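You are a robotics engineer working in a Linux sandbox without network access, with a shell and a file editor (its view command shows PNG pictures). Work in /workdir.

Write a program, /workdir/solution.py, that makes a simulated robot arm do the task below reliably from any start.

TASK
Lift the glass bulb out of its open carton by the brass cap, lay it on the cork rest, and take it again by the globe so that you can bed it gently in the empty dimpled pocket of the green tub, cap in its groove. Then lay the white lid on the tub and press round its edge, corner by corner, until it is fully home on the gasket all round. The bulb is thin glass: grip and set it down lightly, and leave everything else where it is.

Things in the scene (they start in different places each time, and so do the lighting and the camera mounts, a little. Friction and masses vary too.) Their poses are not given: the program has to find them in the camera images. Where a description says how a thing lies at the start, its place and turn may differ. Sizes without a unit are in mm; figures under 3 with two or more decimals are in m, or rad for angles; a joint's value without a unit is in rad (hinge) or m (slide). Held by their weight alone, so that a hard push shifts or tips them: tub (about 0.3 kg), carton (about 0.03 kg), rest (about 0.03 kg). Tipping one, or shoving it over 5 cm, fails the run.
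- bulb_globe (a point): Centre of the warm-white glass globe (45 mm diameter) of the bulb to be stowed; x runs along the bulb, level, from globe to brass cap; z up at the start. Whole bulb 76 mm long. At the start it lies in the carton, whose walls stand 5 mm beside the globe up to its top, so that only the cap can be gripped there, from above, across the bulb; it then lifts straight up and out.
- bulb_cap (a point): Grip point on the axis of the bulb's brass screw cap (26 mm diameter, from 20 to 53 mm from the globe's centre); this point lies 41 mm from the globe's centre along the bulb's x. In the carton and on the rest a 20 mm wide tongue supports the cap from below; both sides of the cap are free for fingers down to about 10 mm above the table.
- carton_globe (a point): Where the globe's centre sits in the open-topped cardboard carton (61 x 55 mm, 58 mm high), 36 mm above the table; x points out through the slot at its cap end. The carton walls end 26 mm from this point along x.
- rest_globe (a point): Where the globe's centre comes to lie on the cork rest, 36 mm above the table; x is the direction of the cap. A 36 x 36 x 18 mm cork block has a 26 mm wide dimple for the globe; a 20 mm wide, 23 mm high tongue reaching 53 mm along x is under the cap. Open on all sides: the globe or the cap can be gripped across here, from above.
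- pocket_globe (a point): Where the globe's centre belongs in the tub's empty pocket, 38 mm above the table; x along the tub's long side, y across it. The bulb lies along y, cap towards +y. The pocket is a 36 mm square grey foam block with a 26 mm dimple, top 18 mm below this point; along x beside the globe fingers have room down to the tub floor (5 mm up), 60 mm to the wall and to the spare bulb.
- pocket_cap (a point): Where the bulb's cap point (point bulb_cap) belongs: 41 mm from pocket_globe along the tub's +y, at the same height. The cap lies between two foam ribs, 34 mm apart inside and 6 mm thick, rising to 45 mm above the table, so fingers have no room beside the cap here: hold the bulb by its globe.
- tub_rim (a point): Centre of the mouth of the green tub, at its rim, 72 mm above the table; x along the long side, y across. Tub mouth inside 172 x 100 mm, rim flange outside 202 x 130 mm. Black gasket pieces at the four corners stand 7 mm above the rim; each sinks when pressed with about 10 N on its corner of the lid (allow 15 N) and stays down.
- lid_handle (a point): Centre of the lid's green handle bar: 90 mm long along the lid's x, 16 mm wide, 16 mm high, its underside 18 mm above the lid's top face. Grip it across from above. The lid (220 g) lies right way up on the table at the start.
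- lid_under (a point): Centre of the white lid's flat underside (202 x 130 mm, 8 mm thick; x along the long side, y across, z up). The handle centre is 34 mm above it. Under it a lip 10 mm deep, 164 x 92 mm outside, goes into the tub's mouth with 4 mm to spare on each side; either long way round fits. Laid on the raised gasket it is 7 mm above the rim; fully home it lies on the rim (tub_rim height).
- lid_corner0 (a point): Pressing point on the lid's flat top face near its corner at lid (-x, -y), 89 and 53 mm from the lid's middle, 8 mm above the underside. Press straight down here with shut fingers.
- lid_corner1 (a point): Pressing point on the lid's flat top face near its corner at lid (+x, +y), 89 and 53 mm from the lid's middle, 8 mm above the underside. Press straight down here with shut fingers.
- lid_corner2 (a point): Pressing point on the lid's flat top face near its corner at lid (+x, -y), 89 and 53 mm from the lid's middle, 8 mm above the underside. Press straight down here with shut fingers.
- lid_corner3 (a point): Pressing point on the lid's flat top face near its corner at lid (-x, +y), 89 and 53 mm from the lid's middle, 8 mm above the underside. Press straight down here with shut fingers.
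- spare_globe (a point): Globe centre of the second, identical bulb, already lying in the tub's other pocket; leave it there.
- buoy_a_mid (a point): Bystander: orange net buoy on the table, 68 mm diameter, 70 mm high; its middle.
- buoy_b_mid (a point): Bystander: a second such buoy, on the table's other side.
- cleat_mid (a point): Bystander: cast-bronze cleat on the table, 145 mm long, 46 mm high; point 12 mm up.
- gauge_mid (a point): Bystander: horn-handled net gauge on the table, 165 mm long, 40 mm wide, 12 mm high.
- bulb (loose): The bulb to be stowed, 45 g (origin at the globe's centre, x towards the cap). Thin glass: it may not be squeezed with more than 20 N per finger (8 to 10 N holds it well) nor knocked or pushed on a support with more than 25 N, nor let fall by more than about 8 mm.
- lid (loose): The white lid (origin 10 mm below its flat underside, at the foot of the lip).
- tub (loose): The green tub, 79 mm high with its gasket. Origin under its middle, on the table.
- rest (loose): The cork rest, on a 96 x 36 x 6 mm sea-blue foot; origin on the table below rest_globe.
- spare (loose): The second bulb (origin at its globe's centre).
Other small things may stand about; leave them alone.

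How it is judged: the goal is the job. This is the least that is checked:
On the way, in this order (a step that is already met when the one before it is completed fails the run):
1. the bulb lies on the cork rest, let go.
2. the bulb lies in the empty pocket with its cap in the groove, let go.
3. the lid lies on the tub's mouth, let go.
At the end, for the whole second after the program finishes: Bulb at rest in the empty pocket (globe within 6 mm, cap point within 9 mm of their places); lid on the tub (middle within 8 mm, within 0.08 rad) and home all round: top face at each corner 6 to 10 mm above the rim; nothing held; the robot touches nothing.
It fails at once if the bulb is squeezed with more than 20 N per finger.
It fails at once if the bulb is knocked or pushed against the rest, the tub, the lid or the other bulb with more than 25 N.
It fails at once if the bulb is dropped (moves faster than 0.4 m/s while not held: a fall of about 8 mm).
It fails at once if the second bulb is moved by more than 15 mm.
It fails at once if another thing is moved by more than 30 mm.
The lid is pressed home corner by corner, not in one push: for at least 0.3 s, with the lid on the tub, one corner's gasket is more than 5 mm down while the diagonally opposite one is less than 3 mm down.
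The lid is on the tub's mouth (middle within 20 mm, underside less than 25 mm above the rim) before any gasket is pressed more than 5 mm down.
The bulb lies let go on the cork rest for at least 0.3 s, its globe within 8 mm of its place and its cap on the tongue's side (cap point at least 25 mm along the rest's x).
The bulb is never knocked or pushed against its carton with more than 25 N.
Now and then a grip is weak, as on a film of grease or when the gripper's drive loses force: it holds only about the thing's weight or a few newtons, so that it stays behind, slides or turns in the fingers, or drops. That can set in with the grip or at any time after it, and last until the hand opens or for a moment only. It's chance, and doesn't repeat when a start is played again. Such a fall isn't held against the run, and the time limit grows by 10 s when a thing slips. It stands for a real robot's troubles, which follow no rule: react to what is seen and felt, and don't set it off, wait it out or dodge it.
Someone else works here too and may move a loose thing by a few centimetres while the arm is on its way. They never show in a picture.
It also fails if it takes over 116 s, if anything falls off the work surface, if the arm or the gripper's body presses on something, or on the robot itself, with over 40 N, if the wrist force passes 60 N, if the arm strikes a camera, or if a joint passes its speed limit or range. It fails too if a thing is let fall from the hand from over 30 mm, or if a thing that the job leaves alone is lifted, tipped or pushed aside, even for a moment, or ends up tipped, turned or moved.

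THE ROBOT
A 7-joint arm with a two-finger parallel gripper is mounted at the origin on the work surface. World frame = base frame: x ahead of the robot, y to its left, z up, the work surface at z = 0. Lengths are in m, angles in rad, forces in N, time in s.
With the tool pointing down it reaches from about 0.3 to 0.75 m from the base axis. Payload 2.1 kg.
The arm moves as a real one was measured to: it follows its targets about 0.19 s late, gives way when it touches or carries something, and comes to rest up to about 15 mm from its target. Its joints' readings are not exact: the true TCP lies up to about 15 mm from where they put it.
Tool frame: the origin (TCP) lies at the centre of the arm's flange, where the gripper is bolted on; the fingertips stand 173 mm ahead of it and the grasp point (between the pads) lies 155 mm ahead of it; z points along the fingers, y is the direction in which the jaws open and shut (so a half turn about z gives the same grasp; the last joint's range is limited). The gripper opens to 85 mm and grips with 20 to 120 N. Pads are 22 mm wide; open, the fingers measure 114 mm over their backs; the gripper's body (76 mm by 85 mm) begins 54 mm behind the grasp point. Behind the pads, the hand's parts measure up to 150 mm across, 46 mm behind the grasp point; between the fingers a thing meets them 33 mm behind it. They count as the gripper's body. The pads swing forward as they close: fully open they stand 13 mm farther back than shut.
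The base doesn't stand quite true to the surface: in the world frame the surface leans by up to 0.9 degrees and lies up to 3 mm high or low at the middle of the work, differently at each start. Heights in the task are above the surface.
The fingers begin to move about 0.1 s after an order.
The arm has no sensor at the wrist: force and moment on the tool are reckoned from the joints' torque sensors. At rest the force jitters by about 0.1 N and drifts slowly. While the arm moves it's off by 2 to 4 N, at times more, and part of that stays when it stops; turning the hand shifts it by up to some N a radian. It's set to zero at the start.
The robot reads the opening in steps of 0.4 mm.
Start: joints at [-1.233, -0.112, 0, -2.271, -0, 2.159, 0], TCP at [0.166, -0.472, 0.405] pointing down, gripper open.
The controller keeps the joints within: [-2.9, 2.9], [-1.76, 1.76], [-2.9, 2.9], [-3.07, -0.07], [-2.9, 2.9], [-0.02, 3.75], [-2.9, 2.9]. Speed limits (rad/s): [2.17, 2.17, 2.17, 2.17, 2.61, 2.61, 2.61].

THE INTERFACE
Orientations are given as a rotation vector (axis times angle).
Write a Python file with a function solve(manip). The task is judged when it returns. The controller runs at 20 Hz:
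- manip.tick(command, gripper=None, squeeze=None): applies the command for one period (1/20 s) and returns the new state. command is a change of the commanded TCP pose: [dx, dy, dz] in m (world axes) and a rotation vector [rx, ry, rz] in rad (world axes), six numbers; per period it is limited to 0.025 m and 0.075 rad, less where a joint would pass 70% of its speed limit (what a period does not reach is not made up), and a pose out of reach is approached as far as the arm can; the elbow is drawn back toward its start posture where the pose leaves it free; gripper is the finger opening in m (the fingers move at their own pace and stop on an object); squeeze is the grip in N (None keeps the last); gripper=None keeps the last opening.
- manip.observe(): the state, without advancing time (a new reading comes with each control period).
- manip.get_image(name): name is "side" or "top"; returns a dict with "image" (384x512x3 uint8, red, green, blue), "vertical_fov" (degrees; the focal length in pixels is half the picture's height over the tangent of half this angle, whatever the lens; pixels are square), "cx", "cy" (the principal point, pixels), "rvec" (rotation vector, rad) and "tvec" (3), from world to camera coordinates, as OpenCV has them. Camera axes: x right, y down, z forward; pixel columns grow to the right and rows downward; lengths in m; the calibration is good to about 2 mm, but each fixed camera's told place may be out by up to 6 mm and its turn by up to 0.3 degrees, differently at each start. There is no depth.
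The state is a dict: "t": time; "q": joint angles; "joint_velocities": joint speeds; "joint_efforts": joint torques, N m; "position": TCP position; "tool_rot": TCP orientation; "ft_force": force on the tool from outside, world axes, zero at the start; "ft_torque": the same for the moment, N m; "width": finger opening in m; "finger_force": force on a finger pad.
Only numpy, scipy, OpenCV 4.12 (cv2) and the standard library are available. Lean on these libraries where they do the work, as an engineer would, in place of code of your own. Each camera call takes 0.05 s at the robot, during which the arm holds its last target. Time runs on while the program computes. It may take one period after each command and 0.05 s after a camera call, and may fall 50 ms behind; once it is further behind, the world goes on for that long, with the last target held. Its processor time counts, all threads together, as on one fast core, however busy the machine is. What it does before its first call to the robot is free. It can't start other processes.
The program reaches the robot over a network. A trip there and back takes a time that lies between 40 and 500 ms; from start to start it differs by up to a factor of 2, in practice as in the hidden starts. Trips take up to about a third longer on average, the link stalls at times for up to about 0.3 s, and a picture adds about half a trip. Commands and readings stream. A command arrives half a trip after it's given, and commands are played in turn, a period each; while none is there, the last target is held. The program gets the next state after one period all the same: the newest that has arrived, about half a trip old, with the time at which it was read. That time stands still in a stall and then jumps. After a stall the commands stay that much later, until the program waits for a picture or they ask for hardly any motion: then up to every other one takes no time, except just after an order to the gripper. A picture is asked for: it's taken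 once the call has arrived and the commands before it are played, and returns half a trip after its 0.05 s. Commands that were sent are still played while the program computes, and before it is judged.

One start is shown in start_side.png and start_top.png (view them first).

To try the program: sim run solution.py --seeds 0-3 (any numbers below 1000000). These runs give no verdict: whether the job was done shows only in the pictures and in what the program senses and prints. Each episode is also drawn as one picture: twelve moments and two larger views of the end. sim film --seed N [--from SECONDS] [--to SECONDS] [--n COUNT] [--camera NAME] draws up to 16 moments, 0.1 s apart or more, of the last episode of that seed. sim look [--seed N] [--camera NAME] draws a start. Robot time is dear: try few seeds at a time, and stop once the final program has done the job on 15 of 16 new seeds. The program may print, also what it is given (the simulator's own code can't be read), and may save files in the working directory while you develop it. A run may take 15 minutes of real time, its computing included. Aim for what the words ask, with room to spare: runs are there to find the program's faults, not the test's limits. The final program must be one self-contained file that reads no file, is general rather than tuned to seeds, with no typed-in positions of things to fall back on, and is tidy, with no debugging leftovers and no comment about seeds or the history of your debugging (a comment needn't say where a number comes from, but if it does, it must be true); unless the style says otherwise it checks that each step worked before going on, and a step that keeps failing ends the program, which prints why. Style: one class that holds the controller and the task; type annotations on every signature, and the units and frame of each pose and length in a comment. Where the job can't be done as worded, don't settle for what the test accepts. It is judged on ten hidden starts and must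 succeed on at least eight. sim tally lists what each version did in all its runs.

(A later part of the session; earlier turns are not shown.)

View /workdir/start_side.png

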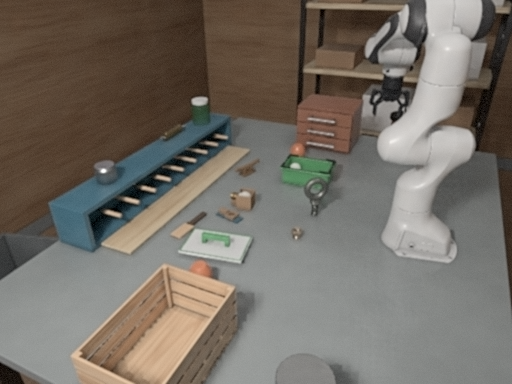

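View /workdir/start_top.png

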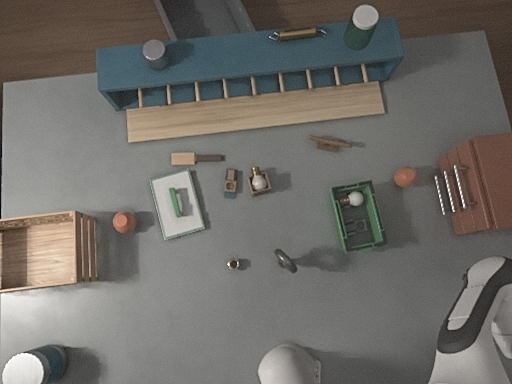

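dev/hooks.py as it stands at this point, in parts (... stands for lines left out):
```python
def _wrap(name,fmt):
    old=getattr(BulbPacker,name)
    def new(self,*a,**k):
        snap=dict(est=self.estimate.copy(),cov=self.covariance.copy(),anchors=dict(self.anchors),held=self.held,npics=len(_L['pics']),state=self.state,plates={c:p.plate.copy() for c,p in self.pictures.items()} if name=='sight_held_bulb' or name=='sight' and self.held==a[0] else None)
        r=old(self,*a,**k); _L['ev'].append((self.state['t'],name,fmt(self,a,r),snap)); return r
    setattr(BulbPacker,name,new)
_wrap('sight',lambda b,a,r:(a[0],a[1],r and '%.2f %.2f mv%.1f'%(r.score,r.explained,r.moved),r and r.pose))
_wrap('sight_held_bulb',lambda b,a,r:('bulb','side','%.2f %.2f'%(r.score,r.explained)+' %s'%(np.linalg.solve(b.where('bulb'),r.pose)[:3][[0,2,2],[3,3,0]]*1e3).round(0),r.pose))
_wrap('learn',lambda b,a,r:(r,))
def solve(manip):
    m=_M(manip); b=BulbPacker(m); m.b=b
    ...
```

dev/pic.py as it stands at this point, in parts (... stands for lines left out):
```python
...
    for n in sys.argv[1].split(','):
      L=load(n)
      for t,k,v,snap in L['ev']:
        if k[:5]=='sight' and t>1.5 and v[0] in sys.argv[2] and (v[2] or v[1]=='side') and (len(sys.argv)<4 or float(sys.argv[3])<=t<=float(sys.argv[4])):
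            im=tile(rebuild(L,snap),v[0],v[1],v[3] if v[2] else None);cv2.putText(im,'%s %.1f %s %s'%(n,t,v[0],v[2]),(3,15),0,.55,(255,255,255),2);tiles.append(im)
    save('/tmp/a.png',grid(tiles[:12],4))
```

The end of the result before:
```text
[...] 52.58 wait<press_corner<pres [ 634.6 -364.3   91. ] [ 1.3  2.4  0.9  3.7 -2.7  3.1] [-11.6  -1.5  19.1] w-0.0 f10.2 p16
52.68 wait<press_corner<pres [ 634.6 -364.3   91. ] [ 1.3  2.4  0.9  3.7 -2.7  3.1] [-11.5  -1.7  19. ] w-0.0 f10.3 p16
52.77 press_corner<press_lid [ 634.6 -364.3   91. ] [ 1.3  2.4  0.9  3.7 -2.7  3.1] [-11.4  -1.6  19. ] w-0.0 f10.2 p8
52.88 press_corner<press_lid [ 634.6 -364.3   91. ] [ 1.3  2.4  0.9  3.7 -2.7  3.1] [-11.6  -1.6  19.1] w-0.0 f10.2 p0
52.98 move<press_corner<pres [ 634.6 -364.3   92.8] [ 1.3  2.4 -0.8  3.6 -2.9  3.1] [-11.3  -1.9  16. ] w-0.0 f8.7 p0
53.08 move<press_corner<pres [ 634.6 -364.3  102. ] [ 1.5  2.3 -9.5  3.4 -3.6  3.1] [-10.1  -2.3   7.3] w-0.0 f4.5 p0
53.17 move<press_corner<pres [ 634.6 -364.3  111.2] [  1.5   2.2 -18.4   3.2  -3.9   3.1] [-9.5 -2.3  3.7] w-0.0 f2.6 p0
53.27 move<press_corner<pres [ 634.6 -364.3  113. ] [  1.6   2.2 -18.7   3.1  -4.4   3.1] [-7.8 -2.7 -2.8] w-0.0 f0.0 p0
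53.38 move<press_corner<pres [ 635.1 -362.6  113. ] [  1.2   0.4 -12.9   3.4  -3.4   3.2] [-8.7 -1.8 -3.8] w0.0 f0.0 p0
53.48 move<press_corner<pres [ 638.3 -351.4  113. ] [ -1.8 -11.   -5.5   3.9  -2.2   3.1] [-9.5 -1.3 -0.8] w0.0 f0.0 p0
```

```bash
cd /workdir/dev; export OMP_NUM_THREADS=1; python - <<'EOF'
import pickle,glob,numpy as np,sys
sys.path.insert(0,'/workdir')
for f in sorted(glob.glob('logs/*.pkl'))+sorted(glob.glob('cal/*.pkl')):
    if 's0_' in f or 's1_' in f: continue
    T=pickle.load(open(f,'rb'))['ticks'];print(f);g=None;s=''
    for k in T:
        if 'grip_bulb' in k['fn']:
            if k['g']!=g: g=k['g'];s+='\n  %.1f o%.2f:'%(k['s']['t'],g*1e3)
            s+=' %.1f/%.1f'%(k['s']['width']*1e3,k['s']['finger_force'])
    print(s)
EOF
```

```text
logs/1508.pkl

logs/2484.pkl

  8.4 o27.00: 44.1/0.0 44.1/0.0 44.1/0.0 44.1/0.0 44.1/0.0 38.1/0.0 32.0/0.0 27.1/0.0 27.1/0.0 27.1/0.0
  8.9 o26.40: 27.1/0.0 27.1/0.0 27.1/0.0 27.1/0.0 27.1/0.0 26.3/0.0 26.3/0.0 26.3/0.0 26.3/0.0
  9.3 o25.80: 26.3/0.0 26.3/0.0 26.3/0.0 26.3/0.0 26.3/0.0 26.0/2.0 26.0/2.3 26.0/2.3 26.0/2.3 26.0/2.3
  9.8 o24.97: 26.0/2.3 26.0/2.3 26.0/2.3 26.0/2.3 26.0/2.3 25.3/12.5 25.3/15.5 25.3/15.6 25.3/15.6
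  20.0 o46.00: 61.9/0.0 61.9/0.0 61.9/0.0 61.9/0.0 61.9/0.0 60.5/0.0 53.8/0.0 47.7/0.0 45.9/0.1 45.9/0.1 45.9/0.0
  20.5 o45.40: 45.9/0.1 45.9/0.1 45.9/0.1 45.9/0.1 45.9/0.1 45.6/0.0 45.6/0.1 45.6/0.1 45.6/0.1
  21.0 o44.80: 45.6/0.1 45.6/0.1 45.6/0.1 45.6/0.1 45.6/0.1 44.9/0.0 44.9/0.6 44.9/0.7 44.9/0.7
  21.4 o43.77: 44.9/0.7 44.9/0.7 44.9/0.7 44.9/0.7 44.9/0.7 44.5/4.8 44.1/11.9 44.1/12.0 44.1/12.0
logs/6707.pkl

logs/8550.pkl

logs/9268.pkl

  8.1 o27.00: 44.1/0.0 44.1/0.0 44.1/0.0 44.1/0.0 44.1/0.0 44.1/0.0 38.1/0.0 30.6/0.0 27.1/0.8 27.1/1.1 27.1/1.1
  8.6 o26.02: 27.1/1.1 27.1/1.1 27.1/1.1 27.1/1.1 27.1/1.1 27.1/1.1 26.3/8.1 26.3/8.2 26.3/8.3 26.3/8.3
  9.1 o25.88: 26.3/8.3 26.3/8.3 26.3/8.3 26.3/8.3 26.3/8.2 26.3/8.2 26.0/9.8 26.0/9.8 26.0/9.8 26.0/9.8
  18.8 o46.00: 61.9/0.0 61.9/0.0 61.9/0.0 61.9/0.0 61.9/0.0 61.9/0.0 56.2/0.0 50.2/0.0 46.3/0.0 45.9/0.0 45.9/0.0
  19.4 o45.40: 45.9/0.0 45.9/0.0 45.9/0.0 45.9/0.0 45.9/0.0 45.9/0.0 45.6/0.0 45.6/0.0 45.6/0.0 45.6/0.0
  19.9 o44.80: 45.6/0.0 45.6/0.0 45.6/0.0 45.6/0.0 45.6/0.0 45.6/0.0 44.9/0.0 44.9/0.0 44.9/0.0 44.9/0.0
  20.4 o44.20: 44.9/0.0 44.9/0.0 44.9/0.0 44.9/0.0 44.9/0.0 44.9/0.0 44.1/0.0 44.1/0.0 44.1/0.0 44.1/0.0
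  20.9 o43.60: 44.1/0.0 44.1/0.0 44.1/0.0 44.1/0.0 44.1/0.0 44.1/0.0 43.8/0.0 43.4/0.0 43.4/0.0 43.4/0.0
  21.4 o43.00: 43.4/0.0 43.4/0.0 43.4/0.0 43.4/0.0 43.4/0.0 43.4/0.0 43.1/0.6 43.1/0.7 43.1/0.7 43.1/0.7
  21.9 o41.98: 43.1/0.7 43.1/0.7 43.1/0.7 43.1/0.7 43.1/0.7 43.1/0.7 42.0/5.8 42.0/6.1 42.0/6.1 42.0/6.1
  22.4 o41.80: 42.0/6.1 42.0/6.1 42.0/6.1 42.0/6.1 42.0/6.1 42.0/6.1 42.0/7.4 42.0/7.5 42.0/7.5 42.0/7.5
cal/1508.pkl

cal/2484.pkl

cal/6707.pkl

cal/8550.pkl
```

```bash
cd /workdir && cp solution.py dev/sol_v1.py && python - <<'EOF'
s=open('solution.py').read()
def rep(a,b,n=1):
    global s
    assert s.count(a)>=1,a
    s=s.replace(a,b) if n==0 else s.replace(a,b,n)
def between(a,b,new):
    global s
    i=s.index(a);j=s.index(b,i) if b else len(s);s=s[:i]+new+s[j:]

rep("from scipy import sparse\n","from scipy import sparse\nfrom scipy.spatial import cKDTree\n")
between("CARRY = {","# ---------------------------------------------------------------- the filter",'''CARRY = 0.14  # m, pinch point above the table in transit: even a dangling bulb clears carton and tub
LEAST_SQUEEZE, LID_SQUEEZE, BULB_FORCE = 20.0, 50.0, 10.0  # N on each finger
PAD_STIFFNESS = 16000.0  # N on each finger, at most, per m that the ordered opening is too small
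PRESS_FORCE = 16.0  # N on a corner of the lid
WORK_AREA = (0.24, 0.80, -0.52, 0.52)  # m, table frame: x and y range in which things are looked for
ATTEMPTS = 4
LATE = 100.0  # s, after which there is no time for another round of the lid's corners

''')
rep('''ON_TABLE = (0.03, 0.03, 0, 0, 0, 0.2)  # doubt about a thing that has only been roughly found
''','''# Standard deviations (m, rad; own frame) for a roughly found thing that stands level, or lies anyhow.
UPRIGHT, ANYHOW = (0.03, 0.03, 0, 0, 0, 0.2), (0.015, 0.015, 0.02, 0.25, 0.25, 0.2)
''')
rep("lid=0.018, bulb=0.028)  # m, height of a thing's outline","lid=0.018, bulb=0.0)  # m, a thing's outline above its origin")
rep('''def bulb_faces() -> list[Face]:''','''def skin(shape: Record) -> Array:
    """Points (m, its own frame) that cover a shape's surface at most 5 mm apart."""
    grids = []
    for start in shape.starts[:-1]:
        a, b, c, d = shape.points[start:start + 4]
        u, v = (np.linspace(0, 1, 2 + int(np.linalg.norm(corner - a) / 0.005))[:, None] for corner in (b, d))
        grids.append(((1 - v[:, None]) * (a + u * (b - a)) + v[:, None] * (d + u * (c - d))).reshape(-1, 3))
    return np.vstack(grids)


def bulb_faces() -> list[Face]:''')
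rep('''# Edge of the dark disc''','''SKINS = {name: skin(MODELS[name]) for name in ("carton", "rest", "tub", "lid")}
# Edge of the dark disc''')
between("def search_table(","def through_lens",'''def search_table(view: Record, name: str, bounds: Sequence[float], height: float, free: Array) -> tuple[float, Array]:
    """Look for a level thing at any turn, within an x and y range and with its origin at a height (m, table frame).

    Gives a score and the thing's pose in the table frame.
    """
    x0, x1, y0, y1 = bounds
    cell, far = 0.004, 100.0  # m a pixel; m from the table to a made-up camera that looks straight down
    size = (round((y1 - y0) / cell), round((x1 - x0) / cell))
    corners = np.array([(x, y, height + OUTLINE[name]) for x in (x0, x1) for y in (y0, y1)])
    above = Record(frame=np.array([[0, 1, 0, -y0], [1, 0, 0, -x0], [0, 0, -1, far], [0, 0, 0, 1]]),
                   focal=far / cell, centre=np.zeros(2))
    warp = cv2.getPerspectiveTransform(np.float32(project(view, corners)), np.float32(project(above, corners)))
    above.image, above.tone, free = (cv2.warpPerspective(np.float32(layer), warp, size, borderMode=cv2.BORDER_REPLICATE)
                                     for layer in (view.image, view.tone, free))
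    yaws = np.arange(0, np.pi if name == "lid" else 2 * np.pi, np.pi / 14)
    poses = [level((x0 + x1) / 2, (y0 + y1) / 2, height, yaw) for yaw in yaws]
    match = search(above, MODELS[name], poses, max(size), free, False)
    return match.score, pose((*(cell * match.shift[::-1]), 0)) @ poses[match.index]


''')
rep("place turns three numbers,","place turns a few numbers,")
rep("    values = np.array(start, float)\n","    values, nudges = np.array(start, float), np.eye(len(start))\n")
rep("information=np.zeros((3, 3))","information=0 * nudges")
rep("for nudge in np.eye(3)]","for nudge in nudges]")
rep("slope = slope.reshape(-1, 3)","slope = slope.reshape(-1, len(values))")
rep("0.05 * np.eye(3), pull","0.05 * nudges, pull")
between("def locate(","def find_disc",'''def locate(view: Record, shape: Record, poses: list[Array], turns: Array, reach: int, free: Array, new: bool) -> Record:
    """Search round some poses (table frame), then refine across the picture and about some axes (own frame).

    Gives the pose, the share explained, and the fit as a measurement: pixels of some of the shape's
    points, the matrix that turns their errors into half pixels of shift and turn, and the noise of those.
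    """
    match = search(view, shape, poses, reach, free, new)
    points, first = shape.points[::7], poses[match.index]
    axes = block_diag((view.frame @ first)[:2, :3], turns)

    def moved(amounts: Array) -> Array:
        return first @ pose(*np.split(amounts @ axes, 2))

    def pixels(amounts: Array) -> Array:
        return project(view, apply(moved(amounts), points)).ravel()

    rates = np.array([pixels(step) - pixels(-step) for step in 0.001 * np.eye(len(axes))]).T / 0.002
    unit = 0.5 / np.sqrt(2 * (rates ** 2).mean(0))
    to_values = np.linalg.pinv(rates * unit)
    start = np.r_[2 * match.shift, np.zeros(len(turns))]
    fit = refine(view, shape, lambda values: moved(values * unit), start, free, new)
    floor = np.diag([0.2, 0.2] + [0.5] * len(turns))
    return Record(pose=moved(fit.values * unit), explained=fit.explained, score=match.score, points=points,
                  pixels=pixels(fit.values * unit), to_values=to_values,
                  noise=4 * np.linalg.inv(fit.information + 1e-4 * np.eye(len(axes))) + floor)


def bulb_evidence(view: Record, poses: list[Array], free: Array) -> Array:
    """For each pose (table frame), by how many free pixels a bulb there suits the picture better than the plate.

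    The glass may be anything from bright white to grey in the hand's shadow, so only hues are held fixed.
    """
    bulb = MODELS["bulb"]
    area = window(view, np.vstack([apply(where, bulb.points[::5]) for where in poses]), 2)
    image, tone = crop(view.image, area), crop(view.tone, area)

    def misfit(colour: Array, darkest: float, lightest: float) -> Array:
        gain = np.clip((image * colour).sum(2) / ((colour ** 2).sum(2) + 1), darkest, lightest)
        odd = (image - gain[..., None] * colour) / tone
        return np.minimum((odd.mean(2) / 0.12) ** 2 + odd.var(2) / 0.09 ** 2, 1)

    behind = misfit(crop(view.plate, area), 0.75, 1.05)
    gains = np.dstack([behind - misfit(tone * PAINTS[paint], 0.5, 1.3) for paint in ("brass", "glass")])
    gains *= crop(free, area)[..., None]
    return np.array([(draw(view, bulb, where, area, bulb.shading[:, ::4]) * gains).sum() for where in poses])


''')
rep("from scipy import sparse\n","from scipy import sparse\nfrom scipy.linalg import block_diag\n")
between("ALONG_TABLE = ","class BulbPacker","")
rep('''        self.rested = False  # the bulb has lain on the cork rest
''','''        self.jammed = False  # the lid as it lies now could not be pressed home
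''')
rep('''    # ------------------------------------------------------------ the estimate
''','''    def say(self, text: object) -> None:
        print(f"{self.state['t']:5.1f} s: {text}")

    # ------------------------------------------------------------ the estimate
''')
between("    def seat(self","    def view(",'''    def seat(self, name: str, estimate: Optional[Array] = None) -> Array:
        """The pose of a bulb that lies properly on this thing, in the table frame."""
        return self.local(name, estimate) @ level(*SEATS[name])

''')
between("    def anchor(self","        spread = slope",'''    def slope(self, function: Callable[[Array], Array]) -> Array:
        """The Jacobian of a function of the estimate."""
        now = function(self.estimate)
        slope = np.zeros((len(now), len(self.estimate)))
        for i in np.flatnonzero(np.diag(self.covariance)):
            slope[:, i] = (function(self.estimate + 1e-5 * (np.arange(len(self.estimate)) == i)) - now) / 1e-5
        return slope

    def anchor(self, name: str, where: Callable[[Array], Array], doubt: Sequence[float]) -> None:
        """Start afresh on a thing, whose pose is where(estimate) give or take doubt (m, rad; own frame)."""
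        slot, origin, change = SLOTS[name], where(self.estimate), np.eye(len(self.estimate))
        change[slot] = self.slope(lambda estimate: twist(np.eye(4), np.linalg.solve(origin, where(estimate))))
        self.covariance = change @ self.covariance @ change.T
        self.covariance[slot, slot] += np.diag(np.square(doubt))
        self.anchors[name], self.estimate[slot] = origin, 0

    def learn(self, error: Callable[[Array], Array], noise: Array) -> bool:
        """Kalman update towards an error of zero, unless the measurement is implausible."""
        now, slope = error(self.estimate), self.slope(error)
''')
between("    def free_pixels(","    # ------------------------------------------------------------ moving",'''    def free_pixels(self, view: Record, name: str) -> Array:
        """The pixels in which neither the arm nor another thing can hide this one."""
        def distance(thing: str) -> float:
            middle = apply(self.where(thing, view.q), MODELS[thing].points).mean(0)
            return float(np.linalg.norm(apply(view.frame, middle)))

        def hides(other: str) -> bool:
            if self.held in (name, other):
                return name != self.held
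            if name == "bulb":
                return view.name == "side" and other in ("carton", "tub")
            return name in ("rest", "tub") if other == "bulb" else distance(other) < distance(name)

        hidden = self.arm_pixels(view, view.q)
        for other in MODELS:
            if other != name and other in self.anchors and hides(other):
                hidden |= silhouette(view, MODELS[other], self.where(other, view.q))
        return ~hidden

    def sight(self, name: str, camera: str, reach: int, tilts: Sequence[Sequence[float]] = ()) -> Optional[Record]:
        """Fit a thing within reach px of where it should be; None if the camera sees too little of it.

        Its tilt is fitted too if there are tilts (rotation vectors, own frame) to start from.
        """
        view = self.view(camera)
        where, free = self.where(name, view.q), self.free_pixels(view, name)
        own = silhouette(view, MODELS[name], where)
        if (own & free).sum() < max(0.15 * own.sum(), 100):
            return None
        poses, turns = [where @ pose(turn=tilt) for tilt in tilts], np.eye(3)[0 if tilts else 2:]
        fit = locate(view, MODELS[name], poses or [where], turns, reach, free, name == self.held)
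        fit.moved = np.sqrt(2 * np.mean((project(view, apply(where, fit.points)).ravel() - fit.pixels) ** 2))  # px
        fit.shown = (own & free).sum() / own.sum()
        return fit if fit.explained > 0.55 else None

    def measure(self, name: str, camera: str, reach: int, tilts: Sequence[Sequence[float]] = ()) -> bool:
        """Improve the estimate of a thing from one picture, if it shows there."""
        fit, q = self.sight(name, camera, reach, tilts), self.pictures[camera].q
        return fit is not None and self.learn_fit(camera, fit, lambda estimate: self.where(name, q, estimate))

    def measure_arm(self) -> None:
        """Improve the estimate from the wrist's disc, seen from above, and the empty hand, seen from the side."""
        top = self.view("top")
        wrist = np.r_[top.q[:6], 0]
        edge = apply(self.tool(wrist), WRIST_DISC)
        shift = find_disc(top, edge, 14)
        if shift is not None:
            middle = project(top, edge).mean(0) + shift
            self.learn(lambda estimate: project(self.view("top", estimate), apply(
                self.tool(wrist, estimate), WRIST_DISC)).mean(0) - middle, 0.2 ** 2 * np.eye(2))
        if self.held:
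            return
        side = self.view("side")
        tool, hand = self.tool(side.q), model(hand_faces(self.state["width"]))
        fit = locate(side, hand, [tool], (side.frame @ tool)[2:3, :3], 6, np.ones(side.image.shape[:2]), True)
        fit.noise += np.diag([0.1, 0.1, 4])  # the links are only sketched, which spoils the turn most
        if fit.explained > 0.7:
            self.learn_fit("side", fit, lambda estimate: self.tool(side.q, estimate))

    def look(self) -> None:
        """Stop, take pictures, learn what they say of the arm, and bring the plates up to date."""
        self.wait(0.25)
        self.take_pictures()
        self.measure_arm()
        for camera, picture in self.pictures.items():
            view = self.view(camera)
            hidden = self.arm_pixels(view, view.q)
            if self.held:
                hidden |= silhouette(view, MODELS[self.held], self.where(self.held))
            clear = cv2.dilate(np.uint8(hidden), np.ones((21, 21), np.uint8)) == 0
            picture.plate[clear] = picture.image[clear]

    def spot(self, name: str, reach: Optional[float] = None, height: float = 0.0) -> Array:
        """A thing's rough pose in the table frame, from the top picture, if its origin is at this height (m).

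        It is looked for within reach (m) of where it was last, or else all over the work area.
        """
        top, bounds = self.view("top"), WORK_AREA
        hidden = self.arm_pixels(top, top.q)
        if name == "bulb":
            hidden |= silhouette(top, MODELS["bulb"], self.where("tub") @ level(*SPARE, np.pi / 2))
        elif self.held:
            hidden |= silhouette(top, MODELS[self.held], self.where(self.held))
        if reach is not None:
            reach += np.linalg.norm(MODELS[name].points[:, :2], axis=1).max()
            bounds = (self.where(name)[:2, 3:] + (-reach, reach)).ravel()
        score, where = search_table(top, name, bounds, height, ~hidden)
        if score < 0.15:
            raise RuntimeError(f"the {name} is nowhere to be seen")
        return where

    def find(self, name: str, reach: Optional[float] = None) -> None:
        """Find a thing that stands on the table in the top picture, within reach (m) of where it was, if given."""
        where = self.spot(name, reach)
        self.anchor(name, lambda _: where, UPRIGHT)
        if not self.measure(name, "top", 3):
            raise RuntimeError(f"what looks most like the {name} does not fit its shape")

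    def find_fallen(self, name: str, guess: Array, tilts: Sequence[Sequence[float]]) -> None:
        """Find the height and tilt of a thing that lies anyhow, from a guess at its pose in the table frame."""
        for side_reach, top_reach, tilts in ((14, 6, tilts), (3, 3, [(0, 0, 0)])):
            self.anchor(name, lambda _: guess, ANYHOW)
            seen = [self.measure(name, "side", side_reach, tilts), self.measure(name, "top", top_reach, tilts)]
            guess = self.where(name)
        if not seen[1]:
            raise RuntimeError(f"what looks most like the {name} does not fit its shape")

    def step_aside(self, point: Sequence[float], radius: float) -> None:
        """Swing about the base just far enough for the top camera to see a disc (m, table frame), and look."""
        view = self.view("top")
        disc = np.vstack([circle(r, 24) for r in np.linspace(0, radius, 4)]) + point
        columns, rows = np.clip(project(view, disc), 0, np.array(view.image.shape[1::-1]) - 1).astype(int).T
        bearing, height, posture = np.arctan2(self.aim[1], self.aim[0]), max(self.aim[2], CARRY), self.posture

        def swung(angle: float) -> Array:
            return aim_at((0.52 * np.cos(angle), 0.52 * np.sin(angle), height), self.aim[5] + angle - bearing)

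        for _ in range(4):
            posture = self.towards(posture, self.table() @ aim_pose(swung(bearing)), np.zeros(7))
        margin = 0.1 if self.held == "lid" else 0.0  # rad
        for goal in sorted(np.arange(-1.1, 1.0, 0.08), key=lambda angle: abs(angle - bearing)):
            angle = goal - bearing - margin * np.sign(goal - bearing)
            if not self.arm_pixels(view, posture + angle * np.eye(7)[0])[rows, columns].any():
                break
        else:
            goal = -1.1
        self.move(at_height(self.aim, height), 0.25)
        self.move(swung(goal))
        self.look()

    def find_again(self, name: str) -> None:
        """Get out of the top camera's way and find a thing that may have been moved."""
        if name == "bulb":
            self.find_bulb(0.08)
        elif name == "lid":
            self.find_lid(0.08)
        else:
            self.step_aside(self.where(name)[:3, 3], np.abs(MODELS[name].points[:, :2]).max() + 0.04)
            self.find(name, 0.06)
            self.measure(name, "side", 3)

    def approach(self, name: str, hover: Callable[[], Array]) -> None:
        """Go to an aim over a thing and make sure that it is still there: someone may move it meanwhile."""
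        for _ in range(ATTEMPTS):
            self.move(hover())
            self.look()
            fits = [fit for camera in ("top", "side") if (fit := self.sight(name, camera, 10))]
            if fits and max(fits, key=lambda fit: fit.shown).moved < 2.0:
                return
            before = self.where(name)
            self.find_again(name)
            distance = np.linalg.norm((self.where(name) - before)[:2, 3])
            self.say(f"on a second look the {name} is {1000 * distance:.0f} mm from where it was")
            if distance < 0.005:
                self.move(hover())
                return
        raise RuntimeError(f"the {name} is never where it was last seen")

''')
rep('''    def tick(self''','''    def towards(self, posture: Array, goal: Array, wish: Array) -> Array:
        """One Newton step of the joint readings to a tool pose (world frame), as like a wished step (rad) as can be."""
        frames = link_frames(posture + self.estimate[JOINTS])
        moves = jacobian(frames)
        return posture + wish + np.linalg.pinv(moves) @ (twist(frames[-1], goal) - moves @ wish)

    def tick(self''')
between("        posture = self.posture\n        for pull in","        speeds = (posture",'''        posture = self.towards(self.posture, goal, ELBOW_PULL * (self.start_posture - self.posture))
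        posture = self.towards(posture, goal, np.zeros(7))
        moves = jacobian(link_frames(posture))
''')
rep('''        start = self.aim
        ends = np.array([[np.hypot(*aim[:2]), np.arctan2(aim[1], aim[0]), *aim[2:]] for aim in (start, goal)])
        change = ends[1] - ends[0]
''','''        ends = np.array([[np.hypot(*aim[:2]), np.arctan2(aim[1], aim[0]), *aim[2:]] for aim in (self.aim, goal)])
        change = ends[1] - ends[0]
        if not change.any():
            return
''')
between("    def lower(self","    def set_fingers",'''    def lower(self, goal: Array, enough: float) -> None:
        """Set down what is held at an aim, until it pushes back with enough force (N) or is surely down.

        Contact well above the aim means that the thing is askew, and a little more force may right it.
        """
        self.move(at_height(goal, goal[2] + 0.014), 0.11)
        self.settle()
        forces: list[float] = []
        for height in np.r_[np.arange(0.014, -0.009, -0.0007), [-0.009] * self.delay]:
            self.tick(at_height(goal, goal[2] + height), (height > 0.005, height > 0.005, 0, 0, 0, 0))
            forces.append(self.state["ft_force"][2])
            # The force reading shifts as the arm starts to move, so count from its least value after that.
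            moving = forces[self.delay + 2:]
            limit = enough + np.clip(1000 * (self.reached()[2] - goal[2] - 0.003), 0, 4)
            if len(moving) > 3 and np.mean(moving[-2:]) - np.convolve(moving, np.ones(3) / 3, "valid").min() > limit:
                break
        landed = self.reached()[2]
        self.say(f"the {self.held} is set down {1000 * (landed - goal[2]):+.1f} mm from the expected height")
        for height in np.linspace(self.aim[2], landed - 0.001, 4)[1:]:
            self.tick(at_height(goal, height), np.zeros(6))

''')
between("    def grip_bulb(",None,'''    def let_go(self, opening: float) -> None:
        """Open the fingers to an opening (m); what they held stays where it is."""
        name, q = self.held, np.array(self.state["q"])
        if name:
            self.anchor(name, lambda estimate: self.where(name, q, estimate), (0.001, 0.001, 0.001, 0, 0, 0.01))
        self.held, self.opening, self.squeeze = None, opening, LEAST_SQUEEZE
        for _ in range(40):
            self.tick(self.aim, np.zeros(6))
            if self.state["width"] > opening - 0.003:
                return
        raise RuntimeError("the fingers do not open")

    def descend(self, goal: Array) -> None:
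        """Bring the open hand straight down to an aim."""
        self.move(at_height(goal, self.aim[2]))
        self.move(at_height(goal, goal[2] + 0.045), 0.25)
        self.settle()
        self.move(goal, 0.12)
        self.settle()

    def roomiest(self, point: Array, yaw: float, opening: float, bearer: Optional[str]) -> Array:
        """The aim at a point of the bulb (m, table frame) that keeps the hand off all but the bulb's bearer.

        The hand leans if it must; for a bulb that lies on no seat it may also turn away from the yaw.
        """
        hand = skin(model(hand_faces(opening)))
        things = cKDTree(np.vstack([apply(self.where(name), SKINS[name]) for name in SKINS if name != bearer]))
        plenty = 0.01  # m

        def room(lean: float, skew: float) -> float:
            points = apply(aim_pose(aim_at(point, yaw + skew, lean)), hand)
            points = points[points[:, 2] < 0.1]
            nearest = things.query(points, distance_upper_bound=plenty)[0].min(initial=plenty)
            return min(nearest, points[:, 2].min(initial=1) - 0.004) - 0.004 * abs(lean) - 0.006 * abs(skew)

        if room(0, 0) >= plenty:
            return aim_at(point, yaw)
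        lean, skew = max(((lean, skew) for lean in (0, 0.12, -0.12, 0.24, -0.24, 0.36, -0.36)
                          for skew in ((0,) if bearer else (0, 0.25, -0.25, 0.5, -0.5))), key=lambda turn: room(*turn))
        return aim_at(point, yaw + skew, lean)

    # ------------------------------------------------------------ the bulb
    def find_bulb(self, reach: Optional[float] = None) -> None:
        """Step aside, find the bulb, within reach (m) of where it was if given, and see what it lies on."""
        self.step_aside(*((self.where("bulb")[:3, 3], reach + 0.04) if reach else ((0.52, 0, 0), 0.35)))
        if reach is None:
            self.anchors.pop("bulb", None)
            self.find("tub", 0.06)
        where = self.spot("bulb", reach, SEATS["rest"][2])
        self.anchor("bulb", lambda _: where, UPRIGHT)
        self.measure("bulb", "top", 3)
        offsets = {name: np.linalg.solve(self.seat(name), self.where("bulb")) for name in SEATS}
        nearest = min(SEATS, key=lambda name: np.hypot(*offsets[name][:2, 3]))
        distance, turn = np.hypot(*offsets[nearest][:2, 3]), heading(offsets[nearest])
        self.say(f"the bulb lies {1000 * distance:.0f} mm and {turn:+.2f} rad from its seat on the {nearest}")
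        self.bulb_seat = nearest if distance < 0.007 and abs(turn) < 0.15 else None
        if self.bulb_seat:
            self.anchor("bulb", lambda estimate: self.seat(nearest, estimate), (0.003, 0.003, 0, 0, 0, 0.04))
            self.measure("bulb", "top", 3)
        else:
            in_tub = np.all(np.abs(apply(np.linalg.inv(self.where("tub")), where[:3, 3])[:2]) < (0.086, 0.05))
            if not in_tub and distance > 0.012:
                where = self.spot("bulb", 0.02, 0.0225) @ pose(turn=(0, 0.2, 0))  # on the table, cap down
            self.find_fallen("bulb", where, [(0, pitch, 0) for pitch in (0, -0.4, 0.4)])
        if reach is None and np.hypot(*offsets["rest"][:2, 3]) > 0.05:
            self.find("rest", 0.06)

    def grip_bulb(self, along: float, size: float) -> None:
        """Grip the bulb at along (m) from its globe's centre, where it is size (m) across.

        Even the least squeeze would break the glass, so the force is set through the opening, in steps
        that stay harmless if the drive is weak for a while and then recovers.
        """
        self.set_fingers(size + 0.001)
        while (force := self.state["finger_force"]) < BULB_FORCE - 2:
            step = min(0.0005, (BULB_FORCE - force) / PAD_STIFFNESS)
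            self.set_fingers(self.opening - step)
            gained = self.state["finger_force"] - force
            if self.state["width"] > self.opening + 0.0007 or force > 1 and gained < 0.15 * step * PAD_STIFFNESS:
                raise RuntimeError(f"the grip on the bulb stays weak, at {force + gained:.1f} N")
            if self.opening < size - 0.004:
                raise RuntimeError("the bulb is not between the pads")
        q = np.array(self.state["q"])

        def in_hand(estimate: Array) -> Array:
            """The pads centre the bulb, and lay a cap square; its place along them and its droop stay."""
            bulb = np.linalg.solve(self.tool(q, estimate), self.where("bulb", q, estimate))
            x, y, z = bulb[:3, 0] * (1, along == 0, 1)
            turn = Rotation.from_euler("XZY", (np.pi, np.arctan2(-y, x), np.arctan2(z, np.hypot(x, y))))
            return pose(apply(bulb, (along, 0, 0)) * (1, 0, 1), turn.as_rotvec()) @ pose((-along, 0, 0))

        self.anchor("bulb", in_hand, np.zeros(6))
        self.held, self.bulb_seat = "bulb", None

    def pick_bulb(self, bound_for: str) -> None:
        """Lift the bulb: out of the carton by its cap, from anywhere else by its globe."""
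        boxed = np.linalg.norm((self.where("bulb") - self.seat("carton"))[:2, 3]) < 0.012
        along, size, opening = (CAP_GRIP, 0.026, 0.044) if boxed else (0.0, 0.045, 0.062)
        watched = "carton" if self.bulb_seat == "carton" else "bulb"

        def target() -> Array:
            bulb, seat = self.seat("carton") if watched == "carton" else self.where("bulb"), self.seat(bound_for)
            point = apply(bulb, (along, 0, 0))
            flip = min((0, np.pi), key=lambda turn: max(abs(off_radial(point, heading(bulb) + turn)),
                                                        abs(off_radial(seat[:3, 3], heading(seat) + turn))))
            return self.roomiest(point, heading(bulb) + flip, opening, "carton" if boxed else self.bulb_seat)

        self.opening = opening
        self.approach(watched, lambda: at_height(target(), CARRY))
        self.descend(target())
        if watched == "carton":
            self.anchor("bulb", lambda estimate: self.seat("carton", estimate), np.zeros(6))
        self.grip_bulb(along, size)
        self.move(at_height(self.aim, CARRY), 0.16)

    def check_held_bulb(self) -> None:
        """See in the side picture whether a weak grip has let the bulb droop or slide between the pads."""
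        side, was = self.view("side"), self.local("bulb")
        tool, heavy_side = self.tool(side.q), np.sign(apply(was, (0.015, 0, 0))[0])
        slips = [(0.0, 0.0)] + [(droop, slide) for droop in np.arange(0, 1.7, 0.2) for slide in (0, 0.005, 0.01)]
        poses = [pose((0, 0, PINCH + slide), (0, -heavy_side * droop, 0)) @ pose((0, 0, -PINCH)) @ was
                 for droop, slide in slips]
        free = ~silhouette(side, model(hand_faces(self.state["width"])), tool)
        evidence = bulb_evidence(side, [tool @ where for where in poses], free)
        self.evidence = evidence
        best = int(evidence.argmax())
        if evidence[best] > evidence[0] + 12:
            self.say(f"the bulb has drooped by {slips[best][0]:.1f} rad and slid by {1000 * slips[best][1]:.0f} mm")
            self.anchor("bulb", lambda _: poses[best], np.zeros(6))

    def bulb_turn(self) -> tuple[float, float]:
        """The held bulb's yaw (rad) from the upright hand's, and its droop (rad, cap below globe)."""
        bulb = self.local("bulb")
        return float(np.arctan2(-bulb[0, 1], -bulb[1, 1])), float(np.arctan2(bulb[2, 0], -bulb[2, 2]))

    def laying_path(self, name: str, opening: float) -> list[Array]:
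        """Aims that put the held bulb's lower end on its seat and swing it level about that end."""
        seat, (skew, droop) = self.seat(name), self.bulb_turn()
        end = np.array([CAP_END if droop > 0 else 0, 0, 0])
        to_pinch = apply(np.linalg.inv(self.local("bulb")), (0, 0, PINCH)) - end  # m, bulb frame
        points = [apply(seat @ pose(end, (0, angle, 0)), to_pinch)
                  for angle in np.linspace(droop, 0, 1 + int(abs(droop) / 0.15))[:-1].tolist() + [0]]
        yaw = heading(seat) - skew
        lean = 0.0 if name == "tub" else self.roomiest(points[-1], yaw, opening, name)[3]
        return [aim_at(point, yaw, lean) for point in points]

    def lay_bulb(self, name: str) -> None:
        """Lay the held bulb on the rest or in the tub's pocket, let go, and check that it lies there."""
        opening = self.opening + 0.012
        self.approach(name, lambda: at_height(self.laying_path(name, opening)[-1], CARRY))
        if np.abs(self.state["q"] - self.pictures["side"].q).max() > 0.05:
            self.look()
        self.check_held_bulb()
        *swing, goal = self.laying_path(name, opening)
        self.move(at_height((swing or [goal])[0], self.aim[2]))
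        for aim in swing:
            if aim[2] > goal[2] + 0.014:
                self.move(aim, 0.06)
        self.lower(goal, 3.0)
        self.let_go(opening)
        self.find_bulb(0.04)
        if self.bulb_seat != name:
            raise RuntimeError(f"the bulb does not lie properly on the {name}")

    def bring_bulb(self, name: str, again: bool) -> None:
        """Bring the bulb from wherever it is to the rest or the tub."""
        if again and not self.held:
            self.find_bulb()
        while self.bulb_seat != name:
            if not self.held:
                self.pick_bulb(name)
            # The pocket only has room for a square grip on the globe; any other is changed on the rest.
            square = abs(wrap(self.bulb_turn()[0], np.pi)) < 0.2 and self.opening > 0.035
            self.lay_bulb(name if square else "rest")

    # ------------------------------------------------------------ the lid
    def find_lid(self, reach: Optional[float] = None) -> None:
        """Step aside and find the lid, within reach (m) of where it was if given, however it lies."""
        self.step_aside(*((self.where("lid")[:3, 3], reach + 0.12) if reach else ((0.52, 0, 0), 0.35)))
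        where = self.spot("lid", reach)
        if np.linalg.norm((where - self.where("tub"))[:2, 3]) < 0.1:
            where = self.spot("lid", reach, LID_RAISED)
        self.find_fallen("lid", where, [(x, y, 0) for x in (0, -0.2, 0.2, -0.4, 0.4) for y in (0, -0.22, 0.22)])

    def lid_on_mouth(self) -> bool:
        """Whether the lid lies so squarely on the tub that its lip can be in the mouth."""
        lid = np.linalg.solve(self.where("tub"), self.where("lid"))
        turn = wrap(heading(lid), np.pi)
        self.say(f"the lid lies at {np.round(1000 * lid[:3, 3], 1)} mm and {turn:+.3f} rad in the tub's frame")
        return bool(np.all(np.abs(lid[:3, 3] - (0, 0, LID_RAISED)) < (0.005, 0.005, 0.009)) and abs(turn) < 0.06)

    def lid_aim(self) -> Array:
        """The aim for gripping the handle, the way round that needs the least turn to the tub."""
        lid = self.where("lid")
        flip = 0 if abs(wrap(heading(lid) - wrap(heading(self.where("tub")), np.pi))) < np.pi / 2 else np.pi
        return pose_aim(lid @ aim_pose(np.array([0, 0, HANDLE_GRIP, 0, 0, flip])))

    def pick_lid(self) -> None:
        """Lift the lid by its handle."""
        self.opening = 0.05
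        self.approach("lid", lambda: at_height(self.lid_aim(), max(CARRY, self.lid_aim()[2] + 0.06)))
        self.descend(self.lid_aim())
        self.squeeze = LID_SQUEEZE
        self.set_fingers(0.0)
        if abs(self.state["width"] - 0.016) > 0.004 or self.state["finger_force"] < LID_SQUEEZE / 2:
            raise RuntimeError(f"the fingers shut to {1000 * self.state['width']:.0f} mm with "
                               f"{self.state['finger_force']:.0f} N, which is no safe grip on the lid's handle")
        q = np.array(self.state["q"])

        def in_hand(estimate: Array) -> Array:
            """The pads centre the handle and lay it square; its place along them stays."""
            lid = np.linalg.solve(self.tool(q, estimate), self.where("lid", q, estimate))
            return pose(lid[:3, 3] * (1, 0, 1), (np.pi, 0, 0))

        self.anchor("lid", in_hand, (0.002, 0.0005, 0.004, 0.005, 0.03, 0.005))
        self.held, self.jammed = "lid", False
        self.move(at_height(self.aim, max(CARRY, self.aim[2] + 0.035)), 0.2)

    def lid_on_tub(self) -> Array:
        """The aim at which the held lid lies on the raised gasket."""
        tub = self.where("tub")
        lid = level(*tub[:2, 3], LID_RAISED, wrap(heading(tub), np.pi))
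        return pose_aim(lid @ np.linalg.inv(self.local("lid")))

    def lay_lid(self) -> None:
        """Lay the held lid on the tub, let go, and check that it lies on the mouth."""
        self.approach("tub", lambda: at_height(self.lid_on_tub(), CARRY + 0.01))
        if np.abs(self.state["q"] - self.pictures["side"].q).max() > 0.05:
            self.look()
        if not self.measure("lid", "side", 8, [(0, 0, 0)]):
            self.say("the lid seems to have shifted in the fingers")
            self.anchor("lid", lambda estimate: self.local("lid", estimate), (0.01, 0, 0.01, 0, 0.15, 0))
            self.measure("lid", "side", 8, [(0, pitch, 0) for pitch in (0, -0.15, 0.15)])
        self.measure("lid", "top", 3)
        goal = self.lid_on_tub()
        self.move(at_height(goal, self.aim[2]))
        self.lower(goal, 4.0)
        self.let_go(0.04)
        self.step_aside(self.where("tub")[:3, 3] + (0, 0, LID_RAISED), 0.12)
        if not (self.measure("lid", "top", 4) and self.lid_on_mouth()):
            raise RuntimeError("the lid does not lie on the tub's mouth")

    def press_corner(self, corner: Sequence[float], clearance: float) -> float:
        """Press a corner (m, tub frame), coming from clearance (m) above home. Gives its height (m) above home."""
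        home = aim_at(apply(self.where("tub"), (*corner, LID_HOME_TOP + FINGERTIP - PINCH)), self.aim[5])
        above = at_height(home, home[2] + clearance)
        if self.aim[2] > above[2] + 0.015:
            self.move(at_height(home, self.aim[2]))
        self.move(above)
        for share in np.linspace(0, 1, 17)[1:]:
            self.push = PRESS_FORCE * max(0.0, 1.6 * share - 0.6)
            self.tick(above + share * (home - above), np.zeros(6))
        self.wait(0.35 + self.delay * PERIOD, np.zeros(6))
        height = self.reached()[2] - home[2]
        for share in np.linspace(0, 1, 9)[1:]:
            self.push = PRESS_FORCE * max(0.0, 1 - 2 * share)
            self.tick(home + share * (above - home), np.zeros(6))
        return float(height)

    def press_lid(self) -> None:
        """Press round the lid, corner by corner, until all corners are down and another round sinks them no more."""
        self.opening, last = 0.0, None
        self.move(at_height(self.aim, CARRY + 0.01))
        for _ in range(ATTEMPTS):
            heights = np.array([self.press_corner(corner, 0.019) for corner in CORNERS])
            self.say(f"the lid's corners are {np.round(1000 * heights, 1)} mm above home")
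            home = heights.max() < 0.005 and np.ptp(heights) < 0.0035
            still = last is not None and np.max(last - heights) < 0.002
            if still or home and self.state["t"] > LATE:
                break
            last = heights
        self.move(at_height(self.aim, CARRY + 0.01), 0.25)
        self.jammed = not home
        if self.jammed:
            raise RuntimeError("the lid does not go home")

    def close_tub(self, again: bool) -> None:
        """Bring the lid from wherever it is onto the tub, and press it home."""
        if again and not self.held:
            self.find_lid()
        if not again or self.held or self.jammed or not self.lid_on_mouth():
            if not self.held:
                self.pick_lid()
            if again:
                self.find_again("tub")
            self.lay_lid()
        self.press_lid()

    # ------------------------------------------------------------ the job
    def survey(self, again: bool) -> None:
        """Find everything, and take a first look at the hand on the way to the carton."""
        if again:
            self.step_aside((0.52, 0, 0), 0.35)
        else:
            self.take_pictures()
        names = ("tub", "lid", "carton", "rest")
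        for name in names:
            self.find(name)
        for name in names:
            self.measure(name, "side", 6)
        self.anchor("bulb", lambda estimate: self.seat("carton", estimate), np.zeros(6))
        self.opening = 0.06
        carton = self.where("carton")[:3, 3]
        bearing = np.arctan2(carton[1], carton[0]) - 0.3
        self.move(aim_at((0.52 * np.cos(bearing), 0.52 * np.sin(bearing), CARRY), -1.0))
        self.look()

    def back_off(self) -> None:
        """After a mishap: open the fingers unless they still hold something, and rise."""
        self.push, self.trim = 0.0, np.zeros(6)
        if not self.held or self.slack > 3:
            self.let_go(np.clip(self.state["width"] + 0.012, 0.035, 0.085))
        self.move(at_height(self.aim, max(self.aim[2], CARRY + 0.01)), 0.2)

    def run(self) -> None:
        """Do the job's steps in turn, each until it works or has failed too often."""
        steps = {"finding the things": self.survey,
                 "laying the bulb on the rest": partial(self.bring_bulb, "rest"),
                 "bedding the bulb in the tub": partial(self.bring_bulb, "tub"),
                 "closing the tub": self.close_tub}
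        for title, step in steps.items():
            for attempt in range(ATTEMPTS):
                try:
                    if attempt:
                        self.back_off()
                    step(attempt > 0)
                    break
                except RuntimeError as error:
                    self.say(error)
            else:
                self.say(f"giving up: {title} failed {ATTEMPTS} times, lastly for the reason above")
                return
        self.say("done")


def solve(manip: Any) -> None:
    BulbPacker(manip).run()
''')
rep("from types import","from functools import partial\nfrom types import")
open('solution.py','w').write(s)

h=open('dev/hooks.py').read()
i=h.index("_wrap('sight',");j=h.index("_wrap('learn'")
h=h[:i]+'''_wrap('sight',lambda b,a,r:(a[0],a[1],r and '%.2f %.2f mv%.1f sh%.2f'%(r.score,r.explained,r.moved,r.shown),r and r.pose))
_wrap('check_held_bulb',lambda b,a,r:('bulb','side','%.0f %.0f #%d'%(b.evidence[0],b.evidence.max(),b.evidence.argmax()),b.where('bulb')))
_wrap('say',lambda b,a,r:(str(a[0]),))
_wrap('spot',lambda b,a,r:(a[0],(r[:3,3]*1e3).round(),round(heading(r),2)))
'''+h[j:]
h=h.replace("name=='sight_held_bulb'","name=='check_held_bulb'")
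open('dev/hooks.py','w').write(h)
EOF
sed -i "s/if k\[:5\]=='sight' and/if k[:5] in('sight','check') and/" dev/pic.py
cd dev; cat > t2.py <<'EOF'
import sys;sys.path.insert(0,'/workdir')
from util import starts,save,grid,pickle,glob
import solution as S, numpy as np, cv2, time
from pic import load,rebuild
np.set_printoptions(precision=1,suppress=True,linewidth=220)
for n in ('s0_a','s1_a','1508','6707','8550'):
    L=load(n)
    for t,k,v,snap in L['ev']:
        if k=='sight_held_bulb':
            b=rebuild(L,snap);t0=time.process_time();b.check_held_bulb();print(n,t,'%.2fs'%(time.process_time()-t0),b.evidence.round())
class Fake:
    def __init__(s,im): s.im=im
    def observe(s): return s.im['s']
    def get_image(s,n): return s.im[n]
for i,im in enumerate(starts()):
    b=S.BulbPacker(Fake(im));b.take_pictures();names=("tub","lid","carton","rest")
    for n in names: b.find(n)
    r=[b.measure(n,'side',6) for n in names]
    top=b.view('top');arm=b.arm_pixels(top,top.q);sp=b.where('tub')@S.level(*S.SPARE,np.pi/2);A=S.silhouette(top,S.MODELS['bulb'],sp);B=S.silhouette(top,S.MODELS['bulb'],b.seat('carton'))
    out=[]
    for m,ref in((A,b.seat('carton')),(B,sp),(A|B,None)):
        sc,w=S.search_table(top,'bulb',S.WORK_AREA,.036,~(arm|m))
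        if ref is None: out.append('other %.2f %s'%(sc,w[:2,3]*1e3));continue
        b.anchor('bulb',lambda _:w,S.UPRIGHT);ok=b.measure('bulb','top',3);o=np.linalg.solve(ref,b.where('bulb'));out.append('%.2f %s %s %.2f'%(sc,ok,o[:2,3]*1e3,S.heading(o)))
    L0=b.where('lid');b.step_aside=lambda *a:None;t0=time.process_time();b.find_lid();o=S.twist(L0,b.where('lid'))*1e3
    print(i,''.join('01'[x] for x in r),out,o,'%.2fs'%(time.process_time()-t0))
EOF
OMP_NUM_THREADS=1 python t2.py
```

```text
s0_a 12.8 0.03s [106. 106. 104.  92.  98.  87.  72.  82.  68.  49.  65.  48.  30.  47.  30.  13.  32.  16.  -1.  19.   4. -12.   8.  -5. -20.   1. -10. -23.]
s0_a 25.8583 0.02s [36. 36. 34. 24. 31. 24. 14. 23. 16.  7. 15.  9.  1. 10.  4. -2.  7.  3. -3.  7.  3. -3.  9.  6. -1. 13. 10.  3.]
s1_a 12.5917 0.02s [ 57.  57.  54.  42.  51.  36.  17.  30.  16.   6.  17.  10.   9.  13.  14.  15.  15.  17.  13.  15.  11.   4.   7.   2.  -4.   1.  -4. -11.]
s1_a 26.65 0.03s [ 13.  13.  -5. -30. -11. -34. -54. -37. -54. -72. -51. -66. -84. -59. -75. -90. -62. -76. -92. -60. -74. -89. -53. -66. -81. -44. -55. -69.]
0 1111 ['0.54 True [  72.7 -294.3] 1.10', '0.54 True [-592.1  250.4] -1.36', 'other 0.54 [ 460. -340.]'] [ 0.2  0.6  0.1 10.5 13.2  0.9] 0.50s
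1 1111 ['0.59 True [ -3.6 209.6] -0.72', '0.59 True [481.2 264.2] -1.83', 'other 0.59 [460. 204.]'] [ 0.8  0.2 -0.5  8.1 -8.2  3.1] 0.38s
2 1111 ['0.63 True [ 16.7 254.5] -0.36', '0.63 True [543.1  13.4] -1.41', 'other 0.63 [584. 304.]'] [    0.3     0.3    -0.      8.9    16.5 -3139.5] 0.59s
3 1111 ['0.57 True [ 118.6 -468.9] 0.07', '0.57 True [-612.  162.] -1.58', 'other 0.57 [ 472. -376.]'] [-1.   5.1 11.3 76.5 16.5 -5.3] 0.53s
4 1111 ['0.67 True [-112.7  273.2] -0.26', '0.67 True [439.7 231.3] -1.38', 'other 0.67 [432. 212.]'] [ 0.2  0.1 -0.3 14.5 13.  -2.8] 0.46s
5 1111 ['0.54 True [-174.3 -178.9] -1.06', '0.54 True [-374.6   67.1] -2.29', 'other 0.54 [ 456. -216.]'] [  0.1   0.1  -0.2  11.5 -18.7   6.8] 0.37s
6 1111 ['0.60 True [ 184.4 -141.9] -2.61', '0.60 True [475.4 118.2] -1.29', 'other 0.60 [476. 212.]'] [ 0.2  0.6 -0.   5.6 14.2 -0.3] 0.38s
7 1111 ['0.64 True [-63.2 390. ] -2.42', '0.64 True [520.6 -91.3] 1.84', 'other 0.64 [540. 308.]'] [ 0.2  0.2 -0.3  3.2  0.7  1.2] 0.56s
8 1111 ['0.56 True [ 129.6 -240. ] -0.54', '0.56 True [-351.8 -190. ] -1.85', 'other 0.56 [ 632. -184.]'] [  0.5   0.2  -0.6  22.  -12.4   5.9] 0.47s
9 1111 ['0.60 True [-140.2 -262.6] -0.36', '0.60 True [-491.4  194.4] -2.34', 'other 0.60 [ 452. -252.]'] [-0.4  0.   0.1 24.2 13.7 -0. ] 0.42s
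10 1111 ['0.58 True [-102.3  186.2] 1.90', '0.58 True [541.  146.1] 0.42', 'other 0.58 [516. 228.]'] [-0.3  0.5  0.3 11.1  9.6  4.6] 0.46s
11 1111 ['0.67 True [-178.2  227. ] -0.13', '0.67 True [460.5 235.8] -1.39', 'other 0.67 [408. 236.]'] [ 0.1  0.2 -0.5 16.7  2.   0.1] 0.47s
12 1111 ['0.56 True [  28.  -254.1] -0.97', '0.56 True [-361.7   62.1] -2.52', 'other 0.56 [ 452. -232.]'] [  0.3   0.7   0.9  26.5 -10.7   4.9] 0.43s
13 1111 ['0.59 True [ 108.8 -416.1] -3.00', '0.59 True [-597.3   -4.6] 1.62', 'other 0.59 [ 508. -364.]'] [ 0.4  0.  -0.7 18.8 -1.2  6.5] 0.48s
14 1111 ['0.56 True [ 143.8 -174.3] 0.21', '0.56 True [-437.1   60.7] -1.68', 'other 0.56 [ 588. -196.]'] [ 0.1  0.6  0.5 22.5 -6.3  5.9] 0.34s
15 1111 ['0.68 False [  9.1 537.7] -0.31', '0.68 False [714.1 -11.8] -2.04', 'other 0.68 [724. 432.]'] [-0.1  0.7  1.  13.  -9.3  2. ] 0.59s
```

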